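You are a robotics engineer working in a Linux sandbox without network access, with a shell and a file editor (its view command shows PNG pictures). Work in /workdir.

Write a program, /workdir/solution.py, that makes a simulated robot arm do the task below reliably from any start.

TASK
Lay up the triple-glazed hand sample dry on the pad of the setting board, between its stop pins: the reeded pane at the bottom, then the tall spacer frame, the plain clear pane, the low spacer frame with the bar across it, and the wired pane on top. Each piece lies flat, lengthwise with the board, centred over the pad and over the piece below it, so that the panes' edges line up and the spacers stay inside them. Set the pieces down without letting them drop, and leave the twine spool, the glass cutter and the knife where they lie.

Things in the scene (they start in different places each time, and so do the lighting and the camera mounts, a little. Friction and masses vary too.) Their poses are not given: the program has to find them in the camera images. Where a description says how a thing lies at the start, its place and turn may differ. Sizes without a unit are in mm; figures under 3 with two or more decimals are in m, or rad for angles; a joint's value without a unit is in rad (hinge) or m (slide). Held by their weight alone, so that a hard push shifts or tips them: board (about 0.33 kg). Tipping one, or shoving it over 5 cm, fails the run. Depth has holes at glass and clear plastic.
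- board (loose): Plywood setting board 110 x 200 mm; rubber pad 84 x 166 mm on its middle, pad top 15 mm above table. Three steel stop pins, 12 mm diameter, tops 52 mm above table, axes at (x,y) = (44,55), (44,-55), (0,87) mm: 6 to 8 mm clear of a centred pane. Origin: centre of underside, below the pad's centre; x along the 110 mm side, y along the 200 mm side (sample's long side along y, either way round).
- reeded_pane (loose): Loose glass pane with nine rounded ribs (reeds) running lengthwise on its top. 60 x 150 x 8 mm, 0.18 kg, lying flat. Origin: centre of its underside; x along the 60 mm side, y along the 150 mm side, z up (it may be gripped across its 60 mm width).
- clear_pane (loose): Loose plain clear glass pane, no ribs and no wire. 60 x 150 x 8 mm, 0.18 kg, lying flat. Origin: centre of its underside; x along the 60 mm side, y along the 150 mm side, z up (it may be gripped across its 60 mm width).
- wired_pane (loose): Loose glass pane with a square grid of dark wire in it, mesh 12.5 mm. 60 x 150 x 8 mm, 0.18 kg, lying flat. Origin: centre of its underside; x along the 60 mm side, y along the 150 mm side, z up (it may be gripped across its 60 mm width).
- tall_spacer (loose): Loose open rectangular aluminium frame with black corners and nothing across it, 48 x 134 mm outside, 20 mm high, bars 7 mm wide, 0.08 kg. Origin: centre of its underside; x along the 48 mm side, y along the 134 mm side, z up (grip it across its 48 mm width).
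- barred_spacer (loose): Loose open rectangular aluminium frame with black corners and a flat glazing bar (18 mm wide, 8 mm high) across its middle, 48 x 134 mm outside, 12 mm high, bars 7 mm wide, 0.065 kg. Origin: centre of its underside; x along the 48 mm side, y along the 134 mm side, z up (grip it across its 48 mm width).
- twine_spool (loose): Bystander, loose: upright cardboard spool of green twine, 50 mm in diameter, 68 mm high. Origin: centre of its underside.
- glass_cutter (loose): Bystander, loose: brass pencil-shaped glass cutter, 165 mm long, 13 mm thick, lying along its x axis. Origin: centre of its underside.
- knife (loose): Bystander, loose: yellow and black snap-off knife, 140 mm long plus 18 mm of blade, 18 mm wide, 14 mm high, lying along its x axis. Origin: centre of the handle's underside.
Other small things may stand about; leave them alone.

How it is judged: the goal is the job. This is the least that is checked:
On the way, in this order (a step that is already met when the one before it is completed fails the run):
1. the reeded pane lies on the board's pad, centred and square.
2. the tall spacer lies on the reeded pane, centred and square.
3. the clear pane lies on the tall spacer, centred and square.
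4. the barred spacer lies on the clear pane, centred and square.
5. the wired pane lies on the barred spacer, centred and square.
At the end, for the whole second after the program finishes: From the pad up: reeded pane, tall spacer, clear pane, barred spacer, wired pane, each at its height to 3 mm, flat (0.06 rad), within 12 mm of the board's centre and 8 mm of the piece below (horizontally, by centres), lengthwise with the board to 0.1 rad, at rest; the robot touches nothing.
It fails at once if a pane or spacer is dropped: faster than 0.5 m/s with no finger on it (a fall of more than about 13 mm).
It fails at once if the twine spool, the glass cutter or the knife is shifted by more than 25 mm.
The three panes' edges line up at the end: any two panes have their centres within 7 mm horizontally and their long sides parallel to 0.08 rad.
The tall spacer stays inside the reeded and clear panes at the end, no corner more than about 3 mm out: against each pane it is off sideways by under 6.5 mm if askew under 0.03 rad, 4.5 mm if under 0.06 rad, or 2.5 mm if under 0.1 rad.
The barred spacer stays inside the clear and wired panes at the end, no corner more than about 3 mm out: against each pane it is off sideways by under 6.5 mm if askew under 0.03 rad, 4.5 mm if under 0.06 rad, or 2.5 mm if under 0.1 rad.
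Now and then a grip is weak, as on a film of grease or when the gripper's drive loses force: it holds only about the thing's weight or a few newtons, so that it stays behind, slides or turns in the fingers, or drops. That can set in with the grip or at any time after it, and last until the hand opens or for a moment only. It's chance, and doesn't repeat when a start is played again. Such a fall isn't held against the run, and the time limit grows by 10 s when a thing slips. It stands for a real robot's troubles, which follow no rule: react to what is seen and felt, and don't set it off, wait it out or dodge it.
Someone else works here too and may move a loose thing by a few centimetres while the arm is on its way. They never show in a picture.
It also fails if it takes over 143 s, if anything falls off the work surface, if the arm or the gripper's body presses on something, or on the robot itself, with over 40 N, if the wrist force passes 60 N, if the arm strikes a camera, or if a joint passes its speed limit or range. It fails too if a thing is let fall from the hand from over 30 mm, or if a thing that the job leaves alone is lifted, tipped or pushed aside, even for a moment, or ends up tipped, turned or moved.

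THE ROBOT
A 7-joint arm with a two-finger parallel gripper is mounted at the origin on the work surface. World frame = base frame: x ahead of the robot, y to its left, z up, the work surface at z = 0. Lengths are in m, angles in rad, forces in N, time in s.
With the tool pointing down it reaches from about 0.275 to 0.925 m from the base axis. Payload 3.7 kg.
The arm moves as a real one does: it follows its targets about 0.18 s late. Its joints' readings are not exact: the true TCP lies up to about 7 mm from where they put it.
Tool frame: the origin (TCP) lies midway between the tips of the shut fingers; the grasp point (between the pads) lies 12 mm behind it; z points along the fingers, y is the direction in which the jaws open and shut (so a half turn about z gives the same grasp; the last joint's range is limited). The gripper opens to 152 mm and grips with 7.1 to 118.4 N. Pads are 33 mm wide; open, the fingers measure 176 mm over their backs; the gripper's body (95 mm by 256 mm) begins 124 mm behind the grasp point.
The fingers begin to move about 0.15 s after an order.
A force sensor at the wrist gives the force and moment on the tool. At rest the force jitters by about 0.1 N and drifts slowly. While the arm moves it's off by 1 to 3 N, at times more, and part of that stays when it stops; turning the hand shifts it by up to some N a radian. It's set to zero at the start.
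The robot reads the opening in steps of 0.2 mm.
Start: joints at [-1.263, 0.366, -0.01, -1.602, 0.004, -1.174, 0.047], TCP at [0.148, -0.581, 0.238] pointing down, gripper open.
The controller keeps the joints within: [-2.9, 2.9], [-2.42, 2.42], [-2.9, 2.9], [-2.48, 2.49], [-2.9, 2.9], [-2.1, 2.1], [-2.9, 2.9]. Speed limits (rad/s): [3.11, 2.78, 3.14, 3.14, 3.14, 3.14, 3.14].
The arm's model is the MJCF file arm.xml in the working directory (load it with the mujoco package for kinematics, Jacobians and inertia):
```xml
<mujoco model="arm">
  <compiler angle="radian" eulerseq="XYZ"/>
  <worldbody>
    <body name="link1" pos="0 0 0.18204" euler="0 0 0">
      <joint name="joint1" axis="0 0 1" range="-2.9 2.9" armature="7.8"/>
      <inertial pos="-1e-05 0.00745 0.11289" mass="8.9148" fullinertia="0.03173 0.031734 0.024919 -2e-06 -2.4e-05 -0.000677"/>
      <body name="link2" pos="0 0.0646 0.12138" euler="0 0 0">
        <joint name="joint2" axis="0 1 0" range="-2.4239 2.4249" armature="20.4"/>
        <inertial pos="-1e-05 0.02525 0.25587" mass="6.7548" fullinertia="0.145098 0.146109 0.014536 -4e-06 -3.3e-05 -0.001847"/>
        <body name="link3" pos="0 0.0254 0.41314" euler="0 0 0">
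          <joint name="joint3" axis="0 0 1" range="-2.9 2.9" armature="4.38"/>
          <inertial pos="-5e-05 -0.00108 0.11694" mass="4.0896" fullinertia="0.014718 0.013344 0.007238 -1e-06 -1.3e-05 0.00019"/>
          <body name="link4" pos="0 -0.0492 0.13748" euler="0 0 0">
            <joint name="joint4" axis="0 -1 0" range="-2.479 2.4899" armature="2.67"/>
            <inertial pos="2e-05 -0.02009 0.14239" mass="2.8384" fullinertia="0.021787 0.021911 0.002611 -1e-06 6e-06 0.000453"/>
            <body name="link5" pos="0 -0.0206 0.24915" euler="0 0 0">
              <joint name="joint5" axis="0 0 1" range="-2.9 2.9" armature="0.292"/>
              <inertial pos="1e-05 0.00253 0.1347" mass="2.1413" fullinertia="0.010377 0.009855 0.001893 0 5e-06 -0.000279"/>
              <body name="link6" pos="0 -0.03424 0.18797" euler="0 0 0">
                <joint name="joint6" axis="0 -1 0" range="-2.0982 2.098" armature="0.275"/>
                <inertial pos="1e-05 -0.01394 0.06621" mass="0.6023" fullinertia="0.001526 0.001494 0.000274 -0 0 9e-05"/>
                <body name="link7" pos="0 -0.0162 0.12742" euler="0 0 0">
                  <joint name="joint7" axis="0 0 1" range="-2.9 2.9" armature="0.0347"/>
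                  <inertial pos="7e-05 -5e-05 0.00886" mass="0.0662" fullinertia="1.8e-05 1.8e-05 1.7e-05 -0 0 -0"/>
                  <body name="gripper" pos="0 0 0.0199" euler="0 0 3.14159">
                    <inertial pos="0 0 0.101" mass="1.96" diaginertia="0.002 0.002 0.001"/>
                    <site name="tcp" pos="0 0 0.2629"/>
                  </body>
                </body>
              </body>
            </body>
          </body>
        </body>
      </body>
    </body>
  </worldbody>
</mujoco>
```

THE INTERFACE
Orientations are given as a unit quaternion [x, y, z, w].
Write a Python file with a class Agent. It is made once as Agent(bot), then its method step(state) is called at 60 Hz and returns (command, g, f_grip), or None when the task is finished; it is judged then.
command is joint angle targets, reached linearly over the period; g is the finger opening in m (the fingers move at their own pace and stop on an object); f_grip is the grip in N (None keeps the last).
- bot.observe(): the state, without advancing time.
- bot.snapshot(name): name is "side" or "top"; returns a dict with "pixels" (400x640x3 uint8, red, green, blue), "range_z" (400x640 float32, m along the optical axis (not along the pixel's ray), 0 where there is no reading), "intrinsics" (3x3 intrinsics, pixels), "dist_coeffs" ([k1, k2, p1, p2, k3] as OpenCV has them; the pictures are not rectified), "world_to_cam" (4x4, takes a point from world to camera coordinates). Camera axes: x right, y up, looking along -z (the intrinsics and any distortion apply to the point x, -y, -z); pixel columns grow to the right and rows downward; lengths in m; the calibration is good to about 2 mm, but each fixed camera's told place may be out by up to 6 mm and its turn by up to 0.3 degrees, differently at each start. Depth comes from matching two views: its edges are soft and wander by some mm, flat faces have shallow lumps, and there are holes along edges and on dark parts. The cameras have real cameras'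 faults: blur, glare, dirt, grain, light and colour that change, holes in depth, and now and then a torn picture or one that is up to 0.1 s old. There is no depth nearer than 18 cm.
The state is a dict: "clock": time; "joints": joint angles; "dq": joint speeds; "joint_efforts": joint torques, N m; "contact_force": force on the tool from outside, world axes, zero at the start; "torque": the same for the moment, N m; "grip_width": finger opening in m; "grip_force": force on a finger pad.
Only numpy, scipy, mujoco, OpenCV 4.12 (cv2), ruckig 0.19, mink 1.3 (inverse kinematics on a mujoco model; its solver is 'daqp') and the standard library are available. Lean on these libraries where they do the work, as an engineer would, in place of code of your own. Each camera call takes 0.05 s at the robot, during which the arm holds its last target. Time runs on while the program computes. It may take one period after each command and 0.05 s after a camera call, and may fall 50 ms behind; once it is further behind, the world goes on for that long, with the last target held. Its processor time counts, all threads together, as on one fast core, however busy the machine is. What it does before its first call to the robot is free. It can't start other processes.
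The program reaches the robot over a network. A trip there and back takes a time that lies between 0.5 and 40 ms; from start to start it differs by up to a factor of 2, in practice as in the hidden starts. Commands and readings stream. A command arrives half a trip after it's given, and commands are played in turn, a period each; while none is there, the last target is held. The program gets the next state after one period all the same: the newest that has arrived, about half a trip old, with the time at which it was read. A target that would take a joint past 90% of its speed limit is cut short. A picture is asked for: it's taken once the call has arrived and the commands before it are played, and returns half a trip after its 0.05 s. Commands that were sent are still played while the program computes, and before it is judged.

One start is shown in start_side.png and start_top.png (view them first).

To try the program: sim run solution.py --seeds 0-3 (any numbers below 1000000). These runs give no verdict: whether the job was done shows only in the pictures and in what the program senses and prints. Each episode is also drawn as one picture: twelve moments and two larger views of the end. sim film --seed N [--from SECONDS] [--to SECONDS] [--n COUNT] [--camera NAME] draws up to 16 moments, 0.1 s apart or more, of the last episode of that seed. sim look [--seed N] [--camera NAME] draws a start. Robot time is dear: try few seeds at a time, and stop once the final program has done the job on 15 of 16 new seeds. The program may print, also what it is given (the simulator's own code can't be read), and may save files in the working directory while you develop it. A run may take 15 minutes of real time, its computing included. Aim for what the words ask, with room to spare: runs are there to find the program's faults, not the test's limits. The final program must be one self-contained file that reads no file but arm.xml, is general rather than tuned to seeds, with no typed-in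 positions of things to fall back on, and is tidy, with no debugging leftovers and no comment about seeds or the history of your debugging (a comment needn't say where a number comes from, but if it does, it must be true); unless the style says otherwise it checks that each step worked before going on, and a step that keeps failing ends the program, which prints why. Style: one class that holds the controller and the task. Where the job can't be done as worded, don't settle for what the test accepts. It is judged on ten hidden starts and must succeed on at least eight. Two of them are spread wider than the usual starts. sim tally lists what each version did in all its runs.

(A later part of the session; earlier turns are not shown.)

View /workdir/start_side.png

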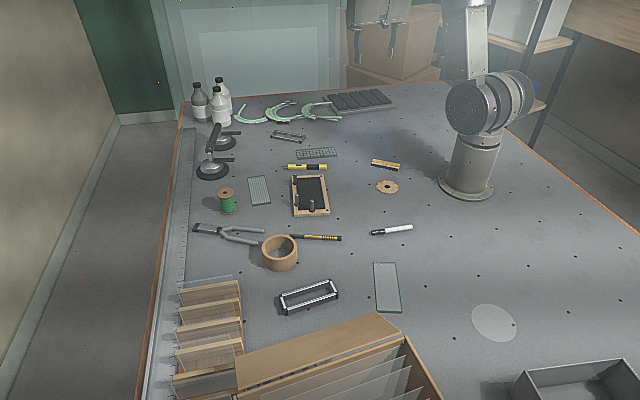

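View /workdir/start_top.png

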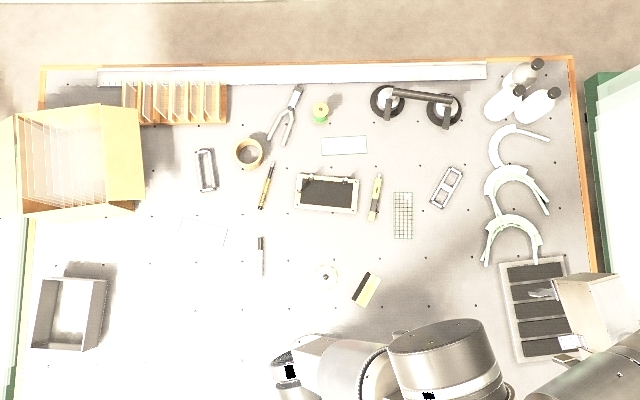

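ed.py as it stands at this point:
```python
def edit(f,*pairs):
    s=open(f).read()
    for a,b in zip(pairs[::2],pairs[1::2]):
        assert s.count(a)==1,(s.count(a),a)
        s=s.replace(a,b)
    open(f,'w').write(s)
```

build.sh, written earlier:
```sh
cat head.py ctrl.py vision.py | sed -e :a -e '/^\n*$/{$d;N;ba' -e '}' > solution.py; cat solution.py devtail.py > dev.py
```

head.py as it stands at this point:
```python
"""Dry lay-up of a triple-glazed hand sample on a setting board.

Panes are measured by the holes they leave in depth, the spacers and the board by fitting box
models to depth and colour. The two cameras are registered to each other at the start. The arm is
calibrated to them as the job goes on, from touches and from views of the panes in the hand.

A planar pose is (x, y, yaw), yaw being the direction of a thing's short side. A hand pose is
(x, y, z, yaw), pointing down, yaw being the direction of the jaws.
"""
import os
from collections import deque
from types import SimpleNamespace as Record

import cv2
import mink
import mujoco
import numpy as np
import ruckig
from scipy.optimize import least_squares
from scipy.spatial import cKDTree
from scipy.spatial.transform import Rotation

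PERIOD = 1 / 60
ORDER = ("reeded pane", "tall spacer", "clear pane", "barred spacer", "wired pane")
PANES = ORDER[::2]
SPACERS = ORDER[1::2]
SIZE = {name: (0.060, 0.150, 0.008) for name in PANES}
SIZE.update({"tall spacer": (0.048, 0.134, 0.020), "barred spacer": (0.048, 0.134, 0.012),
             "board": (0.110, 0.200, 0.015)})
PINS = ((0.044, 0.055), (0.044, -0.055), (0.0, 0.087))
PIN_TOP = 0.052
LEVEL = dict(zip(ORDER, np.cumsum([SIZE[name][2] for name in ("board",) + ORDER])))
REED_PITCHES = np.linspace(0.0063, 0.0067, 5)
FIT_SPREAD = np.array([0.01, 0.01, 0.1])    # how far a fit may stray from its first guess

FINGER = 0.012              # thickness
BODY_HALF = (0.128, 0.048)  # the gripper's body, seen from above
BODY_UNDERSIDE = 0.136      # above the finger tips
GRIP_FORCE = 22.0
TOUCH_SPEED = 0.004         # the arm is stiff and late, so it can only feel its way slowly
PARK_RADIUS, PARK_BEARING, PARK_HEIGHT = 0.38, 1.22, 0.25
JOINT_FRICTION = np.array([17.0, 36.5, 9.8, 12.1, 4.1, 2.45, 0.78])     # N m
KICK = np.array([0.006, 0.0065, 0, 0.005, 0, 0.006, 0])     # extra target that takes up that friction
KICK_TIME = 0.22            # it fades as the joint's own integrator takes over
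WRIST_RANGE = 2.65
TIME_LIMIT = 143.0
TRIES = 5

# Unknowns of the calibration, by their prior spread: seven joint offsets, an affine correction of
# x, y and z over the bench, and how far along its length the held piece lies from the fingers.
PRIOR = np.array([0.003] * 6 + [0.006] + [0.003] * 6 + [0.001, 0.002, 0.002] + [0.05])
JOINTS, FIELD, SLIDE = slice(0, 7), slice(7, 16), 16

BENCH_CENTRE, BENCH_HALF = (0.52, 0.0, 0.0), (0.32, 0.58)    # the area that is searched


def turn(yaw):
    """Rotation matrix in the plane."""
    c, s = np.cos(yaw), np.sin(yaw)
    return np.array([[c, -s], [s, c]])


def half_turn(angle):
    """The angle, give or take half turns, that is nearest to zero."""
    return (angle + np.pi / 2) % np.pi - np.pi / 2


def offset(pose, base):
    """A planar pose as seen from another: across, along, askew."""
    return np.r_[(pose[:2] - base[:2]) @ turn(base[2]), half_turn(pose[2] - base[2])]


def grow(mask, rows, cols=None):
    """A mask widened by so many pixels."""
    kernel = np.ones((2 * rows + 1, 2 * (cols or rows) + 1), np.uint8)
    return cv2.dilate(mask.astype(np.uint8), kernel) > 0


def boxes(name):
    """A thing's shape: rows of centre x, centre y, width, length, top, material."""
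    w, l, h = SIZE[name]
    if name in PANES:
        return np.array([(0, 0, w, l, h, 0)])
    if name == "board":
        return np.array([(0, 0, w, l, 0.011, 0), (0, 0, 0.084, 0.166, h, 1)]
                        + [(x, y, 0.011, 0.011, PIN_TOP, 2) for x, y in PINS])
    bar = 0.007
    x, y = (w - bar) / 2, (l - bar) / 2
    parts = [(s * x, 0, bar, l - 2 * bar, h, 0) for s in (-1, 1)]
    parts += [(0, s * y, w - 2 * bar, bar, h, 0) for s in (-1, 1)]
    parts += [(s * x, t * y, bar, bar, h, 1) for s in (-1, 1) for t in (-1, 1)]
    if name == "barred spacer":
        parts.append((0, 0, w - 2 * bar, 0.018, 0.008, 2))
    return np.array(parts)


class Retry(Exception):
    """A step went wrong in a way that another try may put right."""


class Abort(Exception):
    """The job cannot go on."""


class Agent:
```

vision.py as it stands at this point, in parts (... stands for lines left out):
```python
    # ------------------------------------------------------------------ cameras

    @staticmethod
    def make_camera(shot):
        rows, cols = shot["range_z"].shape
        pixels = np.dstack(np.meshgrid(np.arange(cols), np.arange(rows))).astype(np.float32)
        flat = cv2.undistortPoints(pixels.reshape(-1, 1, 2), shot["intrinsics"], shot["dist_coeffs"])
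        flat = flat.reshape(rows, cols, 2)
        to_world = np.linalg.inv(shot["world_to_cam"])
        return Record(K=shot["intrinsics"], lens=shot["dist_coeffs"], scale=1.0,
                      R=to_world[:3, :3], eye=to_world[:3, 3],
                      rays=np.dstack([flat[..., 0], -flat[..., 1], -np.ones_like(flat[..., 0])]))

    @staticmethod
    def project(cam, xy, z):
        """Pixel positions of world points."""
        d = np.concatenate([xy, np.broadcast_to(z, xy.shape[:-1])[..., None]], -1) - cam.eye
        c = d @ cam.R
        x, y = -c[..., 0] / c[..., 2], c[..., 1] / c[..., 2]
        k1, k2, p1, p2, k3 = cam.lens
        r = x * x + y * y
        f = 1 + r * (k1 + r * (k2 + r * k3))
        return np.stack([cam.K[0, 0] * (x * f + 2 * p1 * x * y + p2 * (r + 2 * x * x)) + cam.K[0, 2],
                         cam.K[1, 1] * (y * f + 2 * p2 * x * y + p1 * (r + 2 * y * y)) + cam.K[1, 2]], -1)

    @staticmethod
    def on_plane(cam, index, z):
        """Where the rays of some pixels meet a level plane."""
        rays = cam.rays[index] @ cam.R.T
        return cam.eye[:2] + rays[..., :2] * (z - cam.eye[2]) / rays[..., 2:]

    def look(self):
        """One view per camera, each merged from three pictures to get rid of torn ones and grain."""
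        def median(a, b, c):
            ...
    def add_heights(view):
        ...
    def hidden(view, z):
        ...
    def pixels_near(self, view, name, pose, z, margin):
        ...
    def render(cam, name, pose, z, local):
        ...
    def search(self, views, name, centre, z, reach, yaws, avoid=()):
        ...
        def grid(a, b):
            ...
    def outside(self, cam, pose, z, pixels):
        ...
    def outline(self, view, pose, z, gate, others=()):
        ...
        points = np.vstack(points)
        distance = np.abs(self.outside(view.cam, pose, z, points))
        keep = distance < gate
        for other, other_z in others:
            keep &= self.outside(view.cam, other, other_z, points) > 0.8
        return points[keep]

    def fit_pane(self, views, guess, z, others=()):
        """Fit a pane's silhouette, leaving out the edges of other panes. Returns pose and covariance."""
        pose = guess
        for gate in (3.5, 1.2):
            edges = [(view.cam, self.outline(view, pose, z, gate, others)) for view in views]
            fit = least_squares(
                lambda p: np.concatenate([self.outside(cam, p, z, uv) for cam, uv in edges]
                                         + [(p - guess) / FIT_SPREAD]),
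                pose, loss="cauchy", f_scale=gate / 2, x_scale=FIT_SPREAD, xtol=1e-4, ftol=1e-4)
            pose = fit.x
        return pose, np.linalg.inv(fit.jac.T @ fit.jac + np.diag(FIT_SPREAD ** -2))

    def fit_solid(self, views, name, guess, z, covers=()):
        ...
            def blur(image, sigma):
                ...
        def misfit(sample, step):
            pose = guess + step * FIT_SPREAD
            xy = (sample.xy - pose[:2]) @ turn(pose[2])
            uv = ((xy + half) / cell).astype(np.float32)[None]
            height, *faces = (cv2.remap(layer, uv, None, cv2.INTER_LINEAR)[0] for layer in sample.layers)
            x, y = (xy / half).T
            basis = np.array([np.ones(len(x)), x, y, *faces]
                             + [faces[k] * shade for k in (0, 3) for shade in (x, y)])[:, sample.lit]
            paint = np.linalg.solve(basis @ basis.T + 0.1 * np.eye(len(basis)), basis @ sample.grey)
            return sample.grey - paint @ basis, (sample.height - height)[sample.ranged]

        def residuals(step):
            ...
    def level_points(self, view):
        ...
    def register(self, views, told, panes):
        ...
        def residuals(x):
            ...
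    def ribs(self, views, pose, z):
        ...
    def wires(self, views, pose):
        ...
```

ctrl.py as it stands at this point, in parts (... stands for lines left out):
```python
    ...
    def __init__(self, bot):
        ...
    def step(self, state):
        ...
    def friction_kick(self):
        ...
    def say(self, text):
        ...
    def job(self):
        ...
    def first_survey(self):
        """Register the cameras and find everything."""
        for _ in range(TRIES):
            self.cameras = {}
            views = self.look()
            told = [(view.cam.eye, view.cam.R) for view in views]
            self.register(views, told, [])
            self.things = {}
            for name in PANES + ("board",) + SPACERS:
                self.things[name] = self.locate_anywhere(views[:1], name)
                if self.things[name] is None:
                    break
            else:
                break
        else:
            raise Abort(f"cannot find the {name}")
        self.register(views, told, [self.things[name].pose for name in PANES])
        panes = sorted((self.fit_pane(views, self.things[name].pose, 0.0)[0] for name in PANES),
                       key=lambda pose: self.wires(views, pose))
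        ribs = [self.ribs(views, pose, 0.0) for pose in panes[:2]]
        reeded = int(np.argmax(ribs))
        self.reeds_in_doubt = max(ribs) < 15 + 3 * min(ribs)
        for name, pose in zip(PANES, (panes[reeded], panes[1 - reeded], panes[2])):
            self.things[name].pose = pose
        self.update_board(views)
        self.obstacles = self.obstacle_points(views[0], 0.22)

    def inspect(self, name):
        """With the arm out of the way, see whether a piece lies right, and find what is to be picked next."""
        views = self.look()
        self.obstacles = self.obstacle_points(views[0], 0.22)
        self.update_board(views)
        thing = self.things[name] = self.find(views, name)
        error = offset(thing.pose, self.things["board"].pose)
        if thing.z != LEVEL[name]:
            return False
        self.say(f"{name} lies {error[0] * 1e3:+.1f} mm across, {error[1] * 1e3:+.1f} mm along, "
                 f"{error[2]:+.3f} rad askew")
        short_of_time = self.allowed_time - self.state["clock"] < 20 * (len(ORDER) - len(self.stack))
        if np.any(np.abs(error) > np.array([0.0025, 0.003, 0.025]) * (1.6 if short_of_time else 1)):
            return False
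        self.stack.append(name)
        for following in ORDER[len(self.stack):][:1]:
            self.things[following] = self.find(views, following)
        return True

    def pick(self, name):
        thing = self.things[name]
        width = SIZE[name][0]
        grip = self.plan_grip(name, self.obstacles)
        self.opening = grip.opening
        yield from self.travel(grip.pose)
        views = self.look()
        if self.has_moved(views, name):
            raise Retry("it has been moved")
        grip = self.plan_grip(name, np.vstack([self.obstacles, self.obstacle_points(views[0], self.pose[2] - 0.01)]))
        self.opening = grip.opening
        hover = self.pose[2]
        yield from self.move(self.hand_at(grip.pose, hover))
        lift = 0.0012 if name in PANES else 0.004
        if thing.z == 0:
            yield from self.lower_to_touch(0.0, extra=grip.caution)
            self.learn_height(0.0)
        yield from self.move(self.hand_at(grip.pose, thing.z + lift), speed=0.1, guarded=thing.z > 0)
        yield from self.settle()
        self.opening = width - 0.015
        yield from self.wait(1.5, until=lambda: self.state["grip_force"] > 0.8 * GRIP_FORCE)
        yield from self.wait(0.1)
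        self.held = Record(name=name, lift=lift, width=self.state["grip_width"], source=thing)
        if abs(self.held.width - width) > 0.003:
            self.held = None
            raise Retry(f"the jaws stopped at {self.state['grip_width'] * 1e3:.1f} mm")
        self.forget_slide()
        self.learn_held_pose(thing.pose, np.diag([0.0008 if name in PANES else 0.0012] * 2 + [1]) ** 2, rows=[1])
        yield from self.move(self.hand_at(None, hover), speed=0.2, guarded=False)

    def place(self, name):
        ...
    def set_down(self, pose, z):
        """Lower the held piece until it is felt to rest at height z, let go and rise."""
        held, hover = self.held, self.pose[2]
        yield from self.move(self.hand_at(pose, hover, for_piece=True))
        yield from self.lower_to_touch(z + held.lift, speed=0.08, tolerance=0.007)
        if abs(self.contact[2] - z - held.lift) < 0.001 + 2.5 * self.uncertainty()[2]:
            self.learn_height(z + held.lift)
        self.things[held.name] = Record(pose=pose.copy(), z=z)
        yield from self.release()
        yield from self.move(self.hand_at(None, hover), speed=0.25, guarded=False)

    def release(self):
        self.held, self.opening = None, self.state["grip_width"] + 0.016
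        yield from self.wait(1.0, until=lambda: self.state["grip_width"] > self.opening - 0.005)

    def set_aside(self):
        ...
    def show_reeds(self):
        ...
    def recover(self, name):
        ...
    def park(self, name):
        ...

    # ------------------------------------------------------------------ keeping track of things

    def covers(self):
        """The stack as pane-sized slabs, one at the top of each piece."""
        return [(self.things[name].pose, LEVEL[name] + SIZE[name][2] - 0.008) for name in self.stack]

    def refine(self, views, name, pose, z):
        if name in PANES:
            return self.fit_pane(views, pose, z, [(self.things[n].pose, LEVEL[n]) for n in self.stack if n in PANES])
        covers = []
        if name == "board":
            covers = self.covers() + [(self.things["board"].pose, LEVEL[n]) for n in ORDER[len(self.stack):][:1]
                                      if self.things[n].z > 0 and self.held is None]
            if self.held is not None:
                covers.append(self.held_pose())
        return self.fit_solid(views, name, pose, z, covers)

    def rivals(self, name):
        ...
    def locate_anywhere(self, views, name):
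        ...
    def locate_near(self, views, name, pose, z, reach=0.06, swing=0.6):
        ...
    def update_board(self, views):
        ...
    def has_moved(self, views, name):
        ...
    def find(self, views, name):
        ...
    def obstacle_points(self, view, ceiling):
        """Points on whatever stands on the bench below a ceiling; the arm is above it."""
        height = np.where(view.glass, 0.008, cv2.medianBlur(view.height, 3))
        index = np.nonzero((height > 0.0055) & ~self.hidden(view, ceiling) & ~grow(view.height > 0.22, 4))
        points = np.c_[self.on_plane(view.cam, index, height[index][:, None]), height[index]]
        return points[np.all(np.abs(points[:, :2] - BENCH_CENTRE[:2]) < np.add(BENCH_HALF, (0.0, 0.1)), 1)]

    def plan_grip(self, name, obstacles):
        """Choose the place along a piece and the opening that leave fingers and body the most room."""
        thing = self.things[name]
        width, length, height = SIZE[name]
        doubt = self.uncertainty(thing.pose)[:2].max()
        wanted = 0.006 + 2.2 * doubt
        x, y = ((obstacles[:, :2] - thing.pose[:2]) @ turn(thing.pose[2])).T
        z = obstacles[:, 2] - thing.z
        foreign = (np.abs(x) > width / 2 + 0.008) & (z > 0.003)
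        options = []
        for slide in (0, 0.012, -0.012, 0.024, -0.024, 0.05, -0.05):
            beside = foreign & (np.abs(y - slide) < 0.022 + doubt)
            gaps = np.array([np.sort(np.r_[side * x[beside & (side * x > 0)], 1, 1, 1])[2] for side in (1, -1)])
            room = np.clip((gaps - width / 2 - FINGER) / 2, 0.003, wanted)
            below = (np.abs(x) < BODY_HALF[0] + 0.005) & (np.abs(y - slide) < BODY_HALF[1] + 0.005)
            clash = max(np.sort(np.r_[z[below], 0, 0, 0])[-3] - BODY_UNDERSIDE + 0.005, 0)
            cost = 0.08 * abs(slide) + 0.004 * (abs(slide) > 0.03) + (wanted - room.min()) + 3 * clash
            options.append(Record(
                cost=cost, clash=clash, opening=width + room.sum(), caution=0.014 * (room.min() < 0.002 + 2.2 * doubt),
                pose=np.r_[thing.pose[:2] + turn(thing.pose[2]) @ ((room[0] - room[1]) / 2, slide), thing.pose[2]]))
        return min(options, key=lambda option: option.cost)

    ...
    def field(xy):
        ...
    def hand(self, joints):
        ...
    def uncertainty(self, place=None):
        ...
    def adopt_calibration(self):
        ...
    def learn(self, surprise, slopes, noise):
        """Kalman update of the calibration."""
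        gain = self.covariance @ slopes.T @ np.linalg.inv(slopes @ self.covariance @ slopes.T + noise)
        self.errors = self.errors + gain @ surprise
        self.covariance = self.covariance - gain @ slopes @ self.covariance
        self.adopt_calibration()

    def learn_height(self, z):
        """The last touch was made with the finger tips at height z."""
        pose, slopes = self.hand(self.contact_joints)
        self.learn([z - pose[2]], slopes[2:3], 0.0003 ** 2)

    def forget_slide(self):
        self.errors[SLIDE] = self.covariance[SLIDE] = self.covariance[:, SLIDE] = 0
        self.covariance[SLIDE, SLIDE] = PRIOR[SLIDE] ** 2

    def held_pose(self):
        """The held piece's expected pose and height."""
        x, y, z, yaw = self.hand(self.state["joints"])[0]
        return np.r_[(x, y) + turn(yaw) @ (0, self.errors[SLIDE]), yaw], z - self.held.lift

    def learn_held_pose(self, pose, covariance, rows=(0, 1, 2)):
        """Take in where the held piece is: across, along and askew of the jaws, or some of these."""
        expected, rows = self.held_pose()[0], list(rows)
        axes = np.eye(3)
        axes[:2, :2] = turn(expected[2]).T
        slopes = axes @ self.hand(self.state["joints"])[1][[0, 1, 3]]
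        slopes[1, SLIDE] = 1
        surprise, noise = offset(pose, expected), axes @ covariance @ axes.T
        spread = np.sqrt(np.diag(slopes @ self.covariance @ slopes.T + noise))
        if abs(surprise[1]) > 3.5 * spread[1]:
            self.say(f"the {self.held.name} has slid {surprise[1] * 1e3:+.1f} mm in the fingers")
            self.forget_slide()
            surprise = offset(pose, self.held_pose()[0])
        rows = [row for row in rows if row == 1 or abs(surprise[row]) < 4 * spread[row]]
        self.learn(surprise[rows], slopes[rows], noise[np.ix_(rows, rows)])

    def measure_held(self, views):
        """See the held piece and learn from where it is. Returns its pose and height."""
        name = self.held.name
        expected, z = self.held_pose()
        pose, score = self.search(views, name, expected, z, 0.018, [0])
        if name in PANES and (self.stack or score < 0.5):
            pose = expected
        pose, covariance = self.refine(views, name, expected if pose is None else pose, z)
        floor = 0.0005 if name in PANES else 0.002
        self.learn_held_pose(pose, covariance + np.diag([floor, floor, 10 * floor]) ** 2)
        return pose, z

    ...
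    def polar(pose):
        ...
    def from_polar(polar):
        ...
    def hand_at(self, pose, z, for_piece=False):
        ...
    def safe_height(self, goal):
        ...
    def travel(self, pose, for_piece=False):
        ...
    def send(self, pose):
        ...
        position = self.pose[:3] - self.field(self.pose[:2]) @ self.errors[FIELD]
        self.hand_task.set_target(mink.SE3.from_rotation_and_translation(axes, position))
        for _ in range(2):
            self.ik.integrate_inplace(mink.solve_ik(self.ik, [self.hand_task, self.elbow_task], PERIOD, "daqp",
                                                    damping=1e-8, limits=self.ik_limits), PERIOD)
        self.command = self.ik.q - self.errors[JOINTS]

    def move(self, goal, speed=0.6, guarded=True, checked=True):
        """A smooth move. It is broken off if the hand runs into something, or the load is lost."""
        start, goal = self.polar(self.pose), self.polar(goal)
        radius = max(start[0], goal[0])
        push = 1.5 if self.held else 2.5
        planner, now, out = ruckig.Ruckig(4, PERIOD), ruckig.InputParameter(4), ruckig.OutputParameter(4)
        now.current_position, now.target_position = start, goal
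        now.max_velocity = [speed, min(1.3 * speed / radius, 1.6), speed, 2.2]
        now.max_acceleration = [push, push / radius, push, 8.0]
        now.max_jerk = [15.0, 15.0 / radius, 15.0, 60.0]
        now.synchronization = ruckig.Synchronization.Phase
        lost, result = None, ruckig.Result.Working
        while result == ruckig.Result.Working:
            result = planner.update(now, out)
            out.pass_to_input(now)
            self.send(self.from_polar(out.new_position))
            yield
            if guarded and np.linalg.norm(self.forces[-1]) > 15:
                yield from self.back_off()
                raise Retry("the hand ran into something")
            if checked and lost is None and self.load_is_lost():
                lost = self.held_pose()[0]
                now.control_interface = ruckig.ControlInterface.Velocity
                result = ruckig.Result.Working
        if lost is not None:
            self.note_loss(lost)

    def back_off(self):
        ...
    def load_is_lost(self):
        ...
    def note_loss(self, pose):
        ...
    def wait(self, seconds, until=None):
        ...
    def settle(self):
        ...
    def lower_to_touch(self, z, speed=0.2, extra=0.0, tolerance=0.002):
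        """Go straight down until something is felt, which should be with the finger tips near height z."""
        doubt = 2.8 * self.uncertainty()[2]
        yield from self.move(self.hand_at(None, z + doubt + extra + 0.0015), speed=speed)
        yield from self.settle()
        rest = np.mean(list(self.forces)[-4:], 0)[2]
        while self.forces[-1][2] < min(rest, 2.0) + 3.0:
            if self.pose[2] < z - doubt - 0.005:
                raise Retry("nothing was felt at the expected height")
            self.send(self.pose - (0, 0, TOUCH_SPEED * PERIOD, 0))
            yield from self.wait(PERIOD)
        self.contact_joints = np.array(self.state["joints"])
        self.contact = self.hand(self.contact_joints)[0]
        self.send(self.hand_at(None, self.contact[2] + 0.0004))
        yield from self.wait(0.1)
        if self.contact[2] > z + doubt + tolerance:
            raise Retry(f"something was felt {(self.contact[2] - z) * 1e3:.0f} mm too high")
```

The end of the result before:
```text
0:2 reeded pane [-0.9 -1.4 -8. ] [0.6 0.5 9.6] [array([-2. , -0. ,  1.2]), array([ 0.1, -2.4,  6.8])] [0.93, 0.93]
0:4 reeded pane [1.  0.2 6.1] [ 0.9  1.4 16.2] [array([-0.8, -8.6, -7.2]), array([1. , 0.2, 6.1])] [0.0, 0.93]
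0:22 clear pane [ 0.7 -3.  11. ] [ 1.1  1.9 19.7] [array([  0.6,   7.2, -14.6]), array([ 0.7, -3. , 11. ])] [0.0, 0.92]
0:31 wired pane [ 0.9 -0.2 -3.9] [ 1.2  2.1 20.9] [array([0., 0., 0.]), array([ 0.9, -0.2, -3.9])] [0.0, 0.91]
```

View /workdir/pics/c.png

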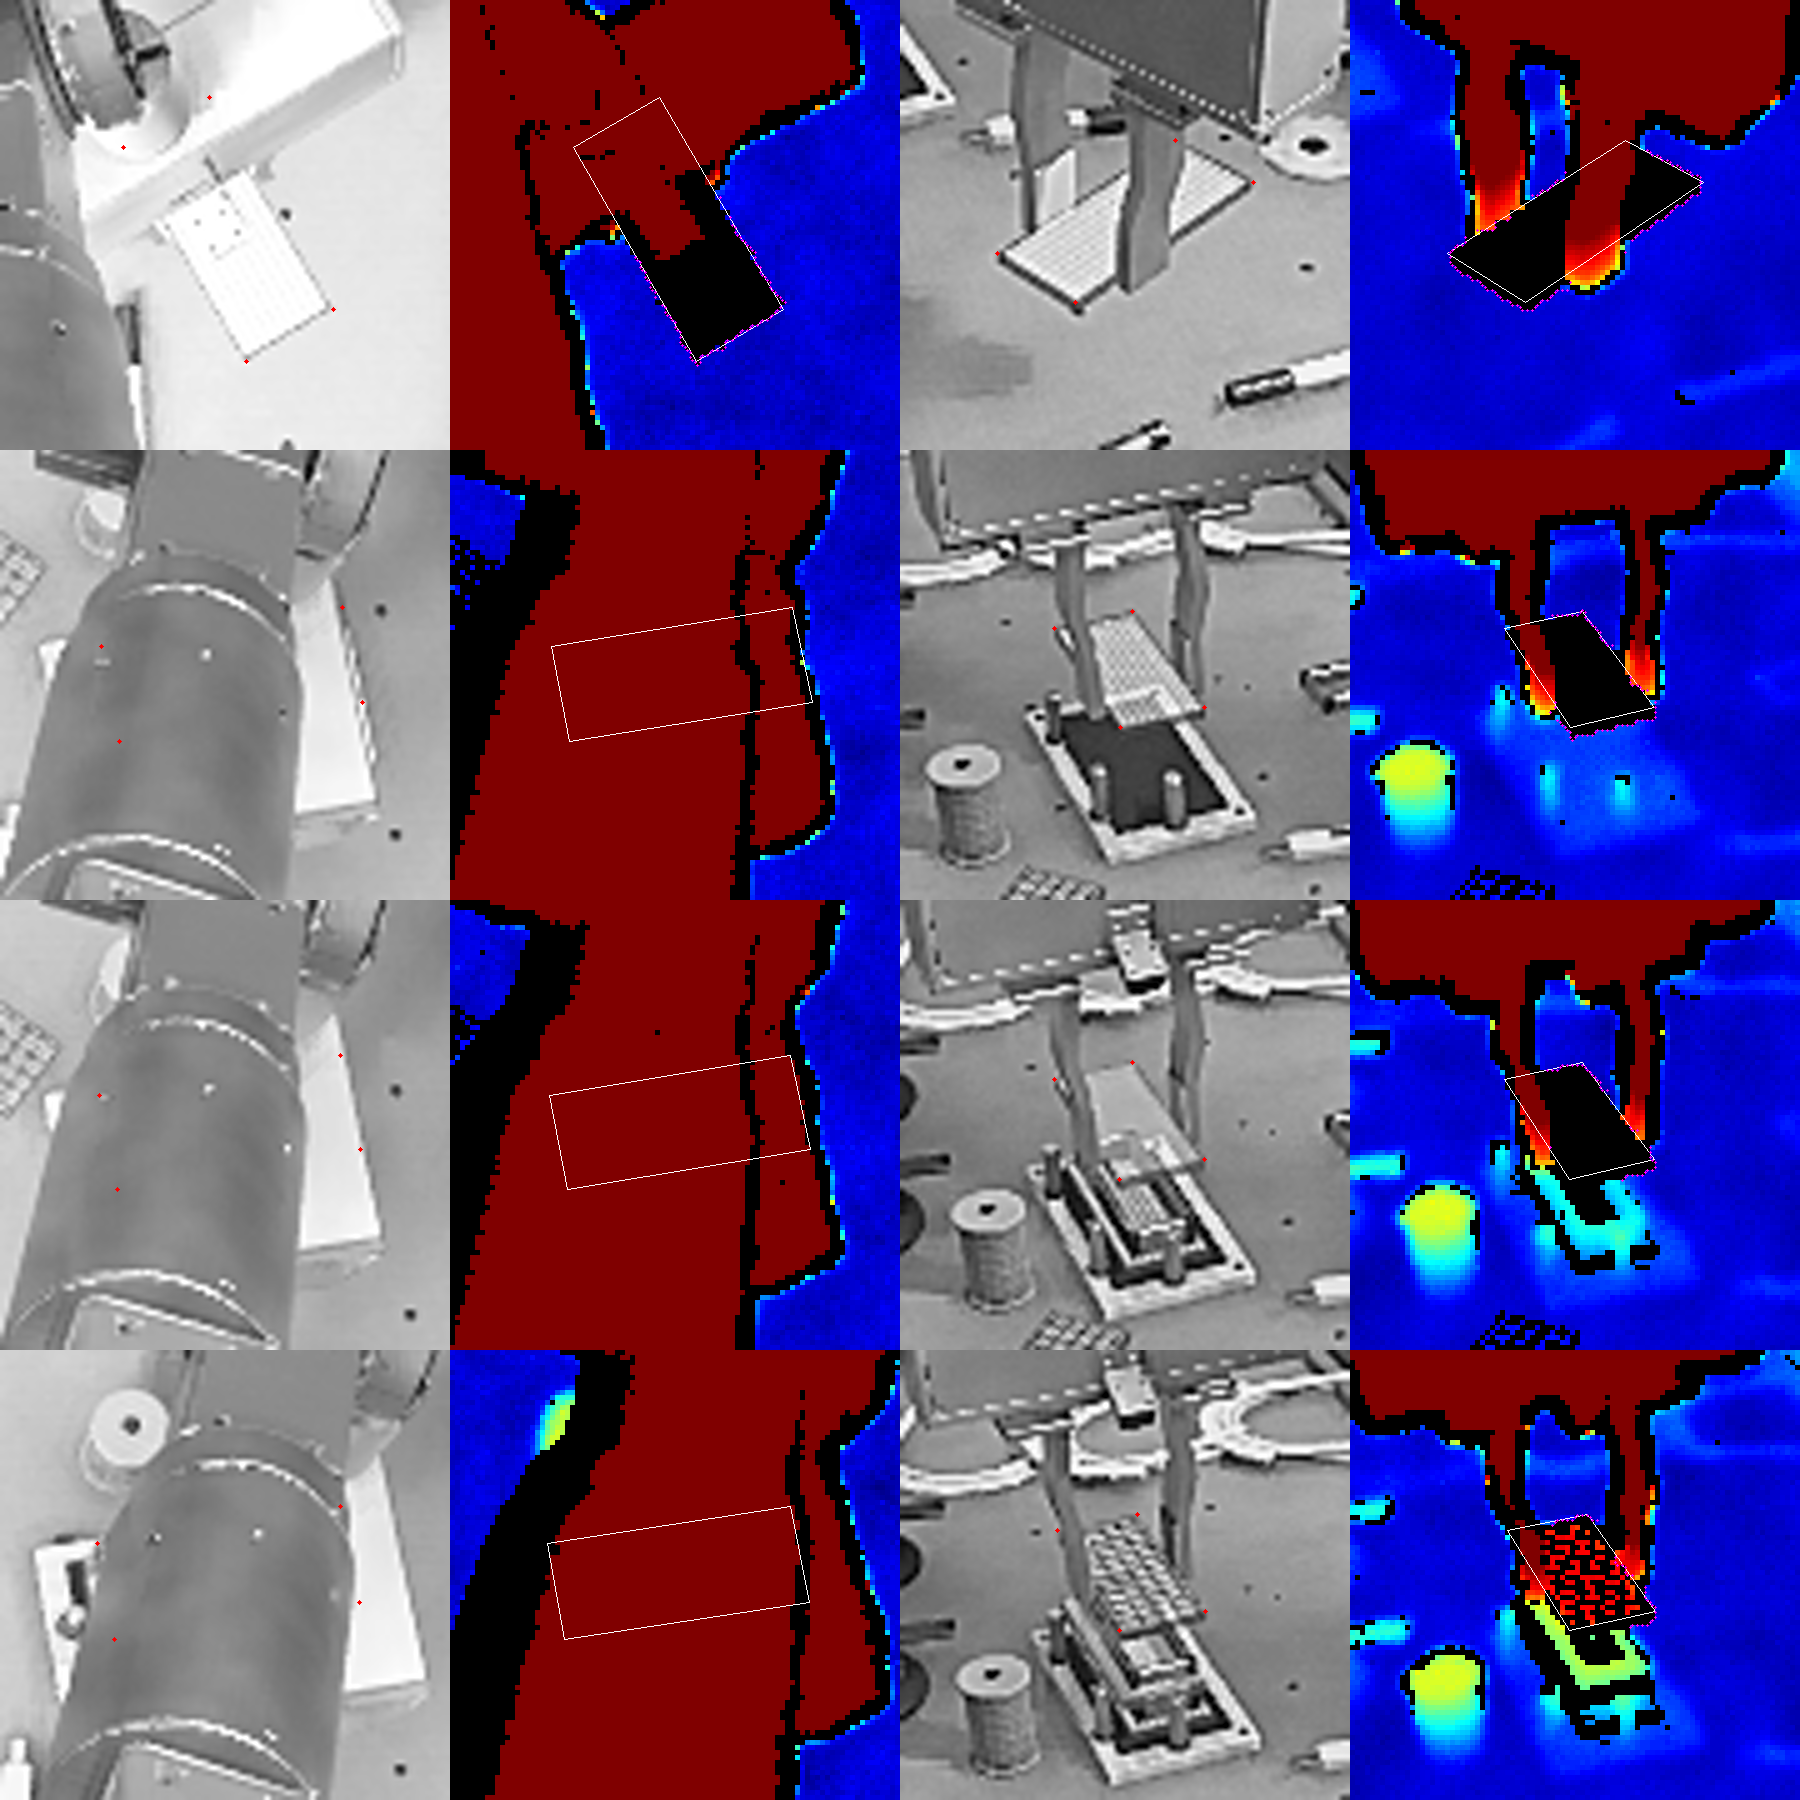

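```bash
cd /workdir; cat > e1.py <<'E'
from ed import edit
edit('head.py','KICK = np.array([0.006, 0.0065, 0, 0.005, 0, 0.006, 0])','KICK = np.array([0.006, 0.0065, 0, 0.005, 0, 0.0055, 0])')
edit('vision.py','''    def fit_pane(self, views, guess, z, others=()):''','''    def fit_pane(self, views, guess, z, others=(), z_doubt=0.0002):''',
'''        pose = guess
        for gate in (3.5, 1.2):
            edges = [(view.cam, self.outline(view, pose, z, gate, others)) for view in views]
            fit = least_squares(
                lambda p: np.concatenate([self.outside(cam, p, z, uv) for cam, uv in edges]
                                         + [(p - guess) / FIT_SPREAD]),
                pose, loss="cauchy", f_scale=gate / 2, x_scale=FIT_SPREAD, xtol=1e-4, ftol=1e-4)
            pose = fit.x
        return pose, np.linalg.inv(fit.jac.T @ fit.jac + np.diag(FIT_SPREAD ** -2))
''','''        start, spread = np.r_[guess, z], np.r_[FIT_SPREAD, z_doubt]
        pose = start
        for gate in (3.5, 1.2):
            edges = [(view.cam, self.outline(view, pose[:3], pose[3], gate, others)) for view in views]
            fit = least_squares(
                lambda p: np.concatenate([1.5 * self.outside(cam, p[:3], p[3], uv) for cam, uv in edges]
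                                         + [(p - start) / spread]),
                pose, loss="cauchy", f_scale=0.75 * gate, x_scale=spread, xtol=1e-4, ftol=1e-4)
            pose = fit.x
        return pose[:3], np.linalg.inv(fit.jac.T @ fit.jac + np.diag(0.1 / spread ** 2))[:3, :3]
''')
edit('ctrl.py',
'''        lift = 0.0012 if name in PANES else 0.004
        if thing.z == 0:
            yield from self.lower_to_touch(0.0, extra=grip.caution)
            self.learn_height(0.0)
        yield from self.move(self.hand_at(grip.pose, thing.z + lift), speed=0.1, guarded=thing.z > 0)
        yield from self.settle()
        self.opening = width - 0.015
        yield from self.wait(1.5, until=lambda: self.state["grip_force"] > 0.8 * GRIP_FORCE)
        yield from self.wait(0.1)
        self.held = Record(name=name, lift=lift, width=self.state["grip_width"], source=thing)
''','''        lift = 0.0018 if name in PANES else 0.4 * SIZE[name][2]
        if thing.z == 0 and (name in PANES or grip.caution or self.uncertainty()[2] > 0.001):
            yield from self.lower_to_touch(0.0, extra=grip.caution)
            self.learn_height(0.0, 0.0003)
            yield from self.move(self.hand_at(None, lift - 0.0008), guarded=False)
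            yield from self.wait(1.2, until=lambda: self.hand(self.state["joints"])[0][2] > lift - 0.0014)
        else:
            yield from self.move(self.hand_at(None, thing.z + lift), speed=0.1 if thing.z else 0.2)
            yield from self.settle()
        self.opening = width - 0.015
        yield from self.wait(1.5, until=lambda: self.state["grip_force"] > 0.5 * GRIP_FORCE
                             and self.state["grip_width"] < width + 0.002)
        lift = self.hand(self.state["joints"])[0][2] - thing.z
        yield from self.wait(0.15)
        self.held = Record(name=name, lift=lift, width=self.state["grip_width"], source=thing)
''',
'''        self.learn_held_pose(thing.pose, np.diag([0.0008 if name in PANES else 0.0012] * 2 + [1]) ** 2, rows=[1])
        yield from self.move(self.hand_at(None, hover), speed=0.2, guarded=False)
''','''        self.learn_held_pose(thing.pose, self.state["joints"], self.fit_noise(name), rows=[1])
        yield from self.move(self.hand_at(None, hover), speed=0.2, push=0.15 if thing.z else 0.6, guarded=False)
''',
'''            self.learn_height(z + held.lift)
        self.things[held.name] = Record(pose=pose.copy(), z=z)
        yield from self.release()
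        yield from self.move(self.hand_at(None, hover), speed=0.25, guarded=False)
''','''            self.learn_height(z + held.lift, 0.0006)
        self.things[held.name] = Record(pose=pose.copy(), z=z)
        yield from self.release()
        yield from self.move(self.hand_at(None, hover), speed=0.25, push=0.8, guarded=False)
''',
'''self.state["grip_width"] + 0.016
        yield from self.wait(1.0, until=lambda: self.state["grip_width"] > self.opening - 0.005)''','''self.state["grip_width"] + 0.02
        yield from self.wait(1.0, until=lambda: self.state["grip_width"] > self.opening - 0.012)''',
'''    def learn_height(self, z):''','''    def learn_height(self, z, noise):''','slopes[2:3], 0.0003 ** 2)','slopes[2:3], noise ** 2)',
'''    def held_pose(self):
        """The held piece's expected pose and height."""
        x, y, z, yaw = self.hand(self.state["joints"])[0]
        return np.r_[(x, y) + turn(yaw) @ (0, self.errors[SLIDE]), yaw], z - self.held.lift

    def learn_held_pose(self, pose, covariance, rows=(0, 1, 2)):
        """Take in where the held piece is: across, along and askew of the jaws, or some of these."""
        expected, rows = self.held_pose()[0], list(rows)
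''','''    @staticmethod
    def fit_noise(name):
        return np.diag([0.0005, 0.0005, 0.005] if name in PANES else [0.0012, 0.001, 0.015]) ** 2

    def piece_in_hand(self, joints):
        x, y, _, yaw = self.hand(joints)[0]
        return np.r_[(x, y) + turn(yaw) @ (0, self.errors[SLIDE]), yaw]

    def held_pose(self):
        """The held piece's expected pose and height."""
        return self.piece_in_hand(self.state["joints"]), self.hand(self.state["joints"])[0][2] - self.held.lift

    def learn_held_pose(self, pose, joints, covariance, rows=(0, 1, 2)):
        """Take in where the piece was for some joint readings: across, along and askew of the jaws."""
        expected = self.piece_in_hand(joints)
''',
'''axes @ self.hand(self.state["joints"])[1]''','''axes @ self.hand(joints)[1]''',
'''            self.say(f"the {self.held.name} has slid {surprise[1] * 1e3:+.1f} mm in the fingers")
            self.forget_slide()
            surprise = offset(pose, self.held_pose()[0])
''','''            self.say(f"the piece has slid {surprise[1] * 1e3:+.1f} mm in the fingers")
            self.forget_slide()
            surprise = offset(pose, self.piece_in_hand(joints))
''',
'''        pose, covariance = self.refine(views, name, expected if pose is None else pose, z)
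        floor = 0.0005 if name in PANES else 0.002
        self.learn_held_pose(pose, covariance + np.diag([floor, floor, 10 * floor]) ** 2)
''','''        pose, covariance = self.refine(views, name, expected if pose is None else pose, z, z_doubt=0.0008)
        if name in PANES or abs(offset(pose, expected)[1]) > 0.006:
            self.learn_held_pose(pose, self.state["joints"], covariance + self.fit_noise(name))
''',
'''    def refine(self, views, name, pose, z):
        if name in PANES:
            return self.fit_pane(views, pose, z, [(self.things[n].pose, LEVEL[n]) for n in self.stack if n in PANES])
''','''    def refine(self, views, name, pose, z, z_doubt=0.0002):
        if name in PANES:
            others = [(self.things[other].pose, LEVEL[other]) for other in self.stack if other in PANES]
            return self.fit_pane(views, pose, z, others, z_doubt)
''',
'''        short_of_time =''','''        if np.linalg.norm(self.things["board"].pose[:2] - board_before[:2]) < 0.0015:
            self.learn_held_pose(thing.pose, self.contact_joints, 2 * self.fit_noise(name))
        short_of_time =''',
'''        self.update_board(views)
        thing = self.things[name] = self.find''','''        board_before = self.things["board"].pose
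        self.update_board(views)
        thing = self.things[name] = self.find''',
'''        height = np.where(view.glass, 0.008, cv2.medianBlur(view.height, 3))
''','''        height = cv2.medianBlur(view.height, 3)
        for name in PANES:
            if self.things[name].z == 0:
                height[self.pixels_near(view, name, self.things[name].pose, 0.008, -0.001)] = 0.008
''',
'''+ (wanted - room.min()) + 3 * clash''','''+ max(0.8 * wanted - room.min(), 0) + 3 * clash''',
'''    def move(self, goal, speed=0.6, guarded''','''    def move(self, goal, speed=0.6, push=2.5, guarded''',
'''        push = 1.5 if self.held else 2.5
''','''        push = min(push, 1.5) if self.held else push
''',
'''self.contact[2] + 0.0004))
        yield from self.wait(0.1)
''','''self.contact[2]))
''',
'''        self.obstacles = self.obstacle_points(views[0], 0.22)
        board_before''','''        board_before''',
'''        error = offset(thing.pose, self.things["board"].pose)
''','''        self.obstacles = self.obstacle_points(views[0], 0.22)
        error = offset(thing.pose, self.things["board"].pose)
''')
E
python e1.py; sh build.sh; sim run dev.py --seeds 0,2,3
```

```text
seed 0: ran (72.97 s, 1.02 s of it while the program computed)
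  peaks (forces smoothed over 0.04 s; joint_speed as a share of its limit): {'wrist_N': 13.33, 'joint_speed': 0.69}
  printed:
    rec 4
       3.2 s    grip reeded pane at [ 644.7 -273.1 1380.5] off [-1.2  0. ] open 89 clash 0 caution 0
       8.5 s     L1 learn [5.4] sd [2.6]
       9.3 s     L1 learn [-3.3] sd [50.2]
      10.4 s     L2 learn [-1.8  0.5 -1.3] sd [ 4.6  1.  16.3]
      12.5 s     L3 learn [ 0.8  0.6 -3.7] sd [ 2.2  1.9 11. ]
      14.6 s     L4 learn [-2.9 -1.1 -9.1] sd [3.6 3.7 9.6]
      17.8 s     L4 learn [0.4] sd [1.]
      20.3 s  reeded pane lies +1.7 mm across, +1.0 mm along, -0.002 rad askew
      20.3 s     L5 learn [-0.9 -0.7 -1. ] sd [0.9 0.9 8.3]
      22.7 s    grip tall spacer at [ 556.7  240.8 1311.1] off [0. 0.] open 64 clash 0 caution 0
      24.6 s     L6 learn [-0.4] sd [50.]
      29.4 s     L7 learn [0.1] sd [0.8]
      31.9 s  tall spacer lies -0.3 mm across, +0.8 mm along, -0.002 rad askew
      31.9 s     L8 learn [ 0.  -0.9  0.2] sd [ 1.7  2.  21.5]
      34.1 s    grip clear pane at [ 489.   358.4 1400.2] off [0. 0.] open 78 clash 0 caution 0
      36.7 s     L9 learn [0.1] sd [0.8]
      38.5 s     L9 learn [-0.5] sd [50.]
      40.9 s     L10 learn [-1.7  0.2 27.5] sd [ 0.8  1.6 10.2]
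      43.2 s     L10 learn [0.1] sd [0.7]
      46.0 s  clear pane lies +0.2 mm across, +0.2 mm along, -0.001 rad askew
      46.0 s     L11 learn [-0.3 -1.4 -1.6] sd [0.8 1.  7.8]
      48.0 s    grip barred spacer at [ 328.5 -383.3 2263.9] off [0. 0.] open 68 clash 0 caution 0
      50.0 s     L12 learn [-0.1] sd [50.]
      55.0 s     L13 learn [0.2] sd [0.7]
      57.3 s  barred spacer lies -0.8 mm across, -1.5 mm along, -0.001 rad askew
      57.3 s     L14 learn [ 0.4  1.7 -0.9] sd [ 1.7  2.5 21.4]
      59.7 s    grip wired pane at [ 443.8   89.9 1317.5] off [0. 0.] open 77 clash 0 caution 0
      62.0 s     L15 learn [-0.1] sd [0.5]
      63.8 s     L15 learn [-0.2] sd [50.]
      66.7 s     L16 learn [-1.3 -0.2  9.1] sd [ 0.8  1.4 10.1]
      68.9 s     L16 learn [0.3] sd [0.6]
      71.2 s  wired pane lies +0.3 mm across, +1.7 mm along, -0.000 rad askew
      71.2 s     L17 learn [-0.1 -2.2 -0.7] sd [0.8 1.  7.6]
      71.2 s  the sample is laid up
seed 2: ran (109.84 s, 1.13 s of it while the program computed)
  peaks (forces smoothed over 0.04 s; joint_speed as a share of its limit): {'wrist_N': 14.94, 'joint_speed': 0.69}; upsets: ['reeded_pane was moved 19 mm at 2.9 s']
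  printed:
    rec 3
       3.8 s  reeded pane: it has been moved
       9.9 s    grip reeded pane at [ 527.2  361.2 2167.7] off [2.6 0. ] open 84 clash 0 caution 0.014
      18.4 s     L3 learn [5.] sd [2.5]
      19.2 s     L3 learn [-3.4] sd [50.2]
      20.3 s     L4 learn [ 1.1 -0.3  9.2] sd [ 4.4  0.8 10. ]
      22.7 s     L5 learn [-3.6 -0.7 -7.6] sd [ 3.   2.9 14.5]
      24.8 s     L6 learn [-4.8 -3.2 12.8] sd [ 3.6  3.9 18.8]
      28.2 s     L6 learn [0.3] sd [1.2]
      30.1 s  reeded pane lies -1.6 mm across, +0.2 mm along, -0.004 rad askew
      30.1 s     L7 learn [ 1.7  0.1 -2.8] sd [1.  1.  8.4]
      32.4 s    grip tall spacer at [ 543.7 -387.8 1881.7] off [  0. -24.] open 65 clash 0 caution 0
      34.3 s     L8 learn [24.4] sd [50.]
      39.0 s     L9 learn [-0.5] sd [0.8]
      40.8 s  tall spacer lies +0.1 mm across, +2.8 mm along, +0.011 rad askew
      40.8 s     L10 learn [-0.  -1.4 10.7] sd [ 1.8  2.  21.5]
      43.6 s    grip clear pane at [ 576.7  124.9 1870.9] off [0. 0.] open 75 clash 0 caution 0
      46.0 s     L11 learn [0.2] sd [0.4]
      47.8 s     L11 learn [-0.1] sd [50.]
      50.5 s     L12 learn [  0.9  -0.4 -31.4] sd [ 1.5  1.6 26.1]
      52.9 s     L12 learn [0.3] sd [0.7]
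      54.7 s  clear pane lies +1.5 mm across, -0.4 mm along, -0.016 rad askew
      54.7 s     L13 learn [ -1.5   0.5 -16.3] sd [0.8 1.  8. ]
      57.2 s    grip barred spacer at [ 489.3  -74.5 1588.1] off [0. 0.] open 62 clash 0 caution 0
      59.1 s     L14 learn [-0.4] sd [50.]
      63.8 s     L15 learn [0.2] sd [0.7]
      66.2 s  barred spacer lies -1.2 mm across, +0.2 mm along, +0.003 rad askew
      66.2 s     L16 learn [ 1.  -0.7  0.9] sd [ 1.7  1.9 21.5]
      68.5 s    grip wired pane at [ 549.4  263.5 2230.2] off [0. 0.] open 75 clash 0 caution 0
      70.7 s     L17 learn [0.] sd [0.4]
      72.5 s     L17 learn [0.1] sd [50.]
      75.5 s  the piece has slid -15.9 mm in the fingers
      75.5 s     L18 learn [ -1.2 -15.7  28.7] sd [ 1.2 50.  22.5]
      78.0 s     L18 learn [0.3] sd [0.7]
      79.8 s  wired pane lies +0.7 mm across, +3.7 mm along, +0.008 rad askew
      79.8 s     L19 learn [-0.6 -3.4  8.3] sd [0.8 1.5 7.7]
      81.9 s    grip wired pane at [ 405.5 -228.1 6099.4] off [0. 0.] open 75 clash 0 caution 0
      83.6 s     L20 learn [-0.1] sd [50.]
      85.1 s     L21 learn [  0.1  -5.1 102.3] sd [ 1.8  3.6 60.6]
      87.3 s     L21 learn [0.] sd [0.7]
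      89.0 s  wired pane lies +0.0 mm across, -5.2 mm along, -0.017 rad askew
      89.0 s  the piece has slid +4.2 mm in the fingers
      89.0 s     L22 learn [ -0.4   4.1 -14.6] sd [ 0.8 50.   7.6]
      91.1 s    grip wired pane at [ 403.2 -236.6 6074.5] off [0. 0.] open 75 clash 0 caution 0
      92.8 s     L23 learn [0.3] sd [50.]
      94.3 s  the piece has slid +13.5 mm in the fingers
      94.3 s     L24 learn [ 1.7 13.8 33.8] sd [ 1.1 50.  19.5]
      96.8 s     L24 learn [0.] sd [0.6]
      98.6 s  wired pane lies -1.3 mm across, -1.8 mm along, +0.040 rad askew
      98.6 s     L25 learn [1.1 1.7] sd [0.8 2.2]
     100.6 s    grip wired pane at [ 402.5 -233.1 6131.1] off [0. 0.] open 75 clash 0 caution 0
     102.3 s     L26 learn [-0.3] sd [50.]
     104.1 s     L27 learn [-2.8  2.  20.7] sd [ 1.3  1.7 19.1]
     106.2 s     L27 learn [0.] sd [0.6]
     108.0 s  wired pane lies -1.4 mm across, +0.4 mm along, -0.020 rad askew
     108.0 s     L28 learn [  1.6  -0.2 -20.7] sd [0.7 0.9 7.5]
     108.0 s  the sample is laid up
seed 3: ran (126.82 s, 1.03 s of it while the program computed)
  peaks (forces smoothed over 0.04 s; joint_speed as a share of its limit): {'wrist_N': 16.31, 'joint_speed': 0.7}; upsets: ['reeded_pane was moved 25 mm at 2.0 s']
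  printed:
    rec 2
       3.1 s  reeded pane: it has been moved
       7.5 s    grip reeded pane at [453.6 -27.2 702.6] off [0. 0.] open 90 clash 0 caution 0
      11.7 s     L3 learn [3.5] sd [1.8]
      12.6 s     L3 learn [-2.4] sd [50.1]
      13.8 s     L4 learn [ 2.9  5.2 -0.6] sd [ 4.3  1.5 13.3]
      15.5 s     L5 learn [-0.3  1.2  0.6] sd [ 2.9  1.4 10.5]
      17.6 s     L6 learn [  0.9   0.1 -11.4] sd [ 2.   2.  10.5]
      20.6 s     L6 learn [0.5] sd [0.8]
      23.4 s  reeded pane lies +0.7 mm across, +1.3 mm along, +0.005 rad askew
      23.4 s     L7 learn [-0.3 -1.4  7. ] sd [0.9 0.9 8.3]
      25.7 s    grip tall spacer at [ 421.2 -271.2  716.8] off [0. 0.] open 66 clash 0 caution 0
      27.6 s     L8 learn [-0.3] sd [50.]
      32.9 s     L9 learn [0.2] sd [0.7]
      35.2 s  tall spacer lies +0.2 mm across, +4.5 mm along, -0.005 rad askew
      35.2 s     L10 learn [ 0.3  4.2 -5.2] sd [ 1.7  2.3 21.5]
      37.6 s    grip tall spacer at [ 583.7  102.4 -123.2] off [0. 0.] open 62 clash 0 caution 0
      39.5 s     L11 learn [-0.3] sd [50.]
      43.7 s     L12 learn [0.] sd [0.7]
      45.9 s  tall spacer lies +0.4 mm across, +0.1 mm along, -0.004 rad askew
      45.9 s     L13 learn [ 0.4  0.4 -3. ] sd [ 1.7  1.7 21.5]
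      48.2 s    grip clear pane at [581.9 381.8 957.7] off [ -0. -12.] open 77 clash 0 caution 0
      51.1 s     L14 learn [0.5] sd [0.7]
      52.9 s     L14 learn [11.7] sd [50.]
      55.5 s     L15 learn [-0.5 -4.2  4.8] sd [ 0.8  1.3 11.9]
      57.8 s     L15 learn [0.3] sd [0.6]
      60.0 s  clear pane lies +0.5 mm across, +4.1 mm along, -0.002 rad askew
      60.0 s  the piece has slid +3.5 mm in the fingers
      60.0 s     L16 learn [ 0.9 12.6 -1.9] sd [ 0.8 50.   7.8]
      62.4 s    grip clear pane at [ 584.1  101.7 -118.8] off [0. 0.] open 74 clash 0 caution 0
      64.2 s     L17 learn [-0.2] sd [50.]
      65.8 s  the piece has slid -5.9 mm in the fingers
      65.8 s     L18 learn [-0.7 -6.1 26.8] sd [ 0.8 50.  13. ]
      68.1 s     L18 learn [0.] sd [0.6]
      70.2 s  clear pane lies +0.7 mm across, +8.1 mm along, +0.008 rad askew
      70.2 s  the piece has slid +7.6 mm in the fingers
      70.2 s     L19 learn [0.9 1.4 6.7] sd [ 0.8 50.   7.7]
      72.6 s    grip clear pane at [ 584.8  105.8 -109.1] off [0. 0.] open 74 clash 0 caution 0
      74.4 s     L20 learn [-0.2] sd [50.]
      76.0 s  the piece has slid -5.0 mm in the fingers
      76.0 s     L21 learn [ 0.4 -5.1 10.9] sd [ 0.8 50.  10.7]
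      78.2 s     L21 learn [0.] sd [0.6]
      80.4 s  clear pane lies +0.5 mm across, +3.9 mm along, -0.008 rad askew
      80.4 s     L22 learn [ 0.7  3.3 -9. ] sd [0.7 1.3 7.5]
      82.8 s    grip clear pane at [ 584.1  101.5 -124.8] off [0. 0.] open 74 clash 0 caution 0
      84.6 s     L23 learn [-0.3] sd [50.]
      86.2 s  the piece has slid -4.2 mm in the fingers
      86.2 s     L24 learn [ 0.5 -4.5 18.3] sd [ 0.8 50.  11.5]
      88.5 s     L24 learn [0.] sd [0.6]
      90.7 s  clear pane lies +0.5 mm across, +4.3 mm along, +0.004 rad askew
      90.7 s     L25 learn [0.7 4.  2.1] sd [0.7 1.2 7.5]
      92.8 s    grip barred spacer at [ 463.2  252.4 2530.2] off [0. 0.] open 64 clash 0 caution 0
      94.7 s     L26 learn [-0.4] sd [50.]
      98.8 s     L27 learn [0.4] sd [0.6]
     101.4 s  barred spacer lies +0.8 mm across, -0.6 mm along, -0.004 rad askew
     101.4 s     L28 learn [ 0.3  0.3 -8.5] sd [ 1.7  2.  21.3]
     103.8 s    grip wired pane at [ 607.4 -223.6 1029.9] off [0. 0.] open 77 clash 0 caution 0
     106.3 s     L29 learn [0.6] sd [0.6]
     108.1 s     L29 learn [-0.] sd [50.]
     110.9 s     L30 learn [-0.2 -5.1 13.2] sd [ 0.8  1.5 12. ]
     113.1 s     L30 learn [0.1] sd [0.6]
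     115.2 s  wired pane lies +0.5 mm across, +7.5 mm along, +0.002 rad askew
     115.2 s  the piece has slid +7.1 mm in the fingers
     115.2 s     L31 learn [0.8 5.4 3.2] sd [ 0.7 50.   7.4]
     117.6 s    grip wired pane at [ 584.4  105.6 -119.4] off [0. 0.] open 74 clash 0 caution 0
     119.2 s     L32 learn [-0.] sd [50.]
     120.9 s     L33 learn [-0.4 -2.7 -2.3] sd [ 0.7  1.6 10.8]
     123.0 s     L33 learn [0.] sd [0.6]
     125.1 s  wired pane lies +0.3 mm across, -3.6 mm along, -0.006 rad askew
     125.1 s  the piece has slid -3.0 mm in the fingers
     125.1 s     L34 learn [ 0.1 -3.3 -5.1] sd [ 0.7 50.   7.4]
     125.1 s  the sample is laid up
seed 0 drawn, picture: /workdir/pics/film_19_0.png
seed 2 drawn, picture: /workdir/pics/film_19_2.png
seed 3 drawn, picture: /workdir/pics/film_19_3.png
3 run
```

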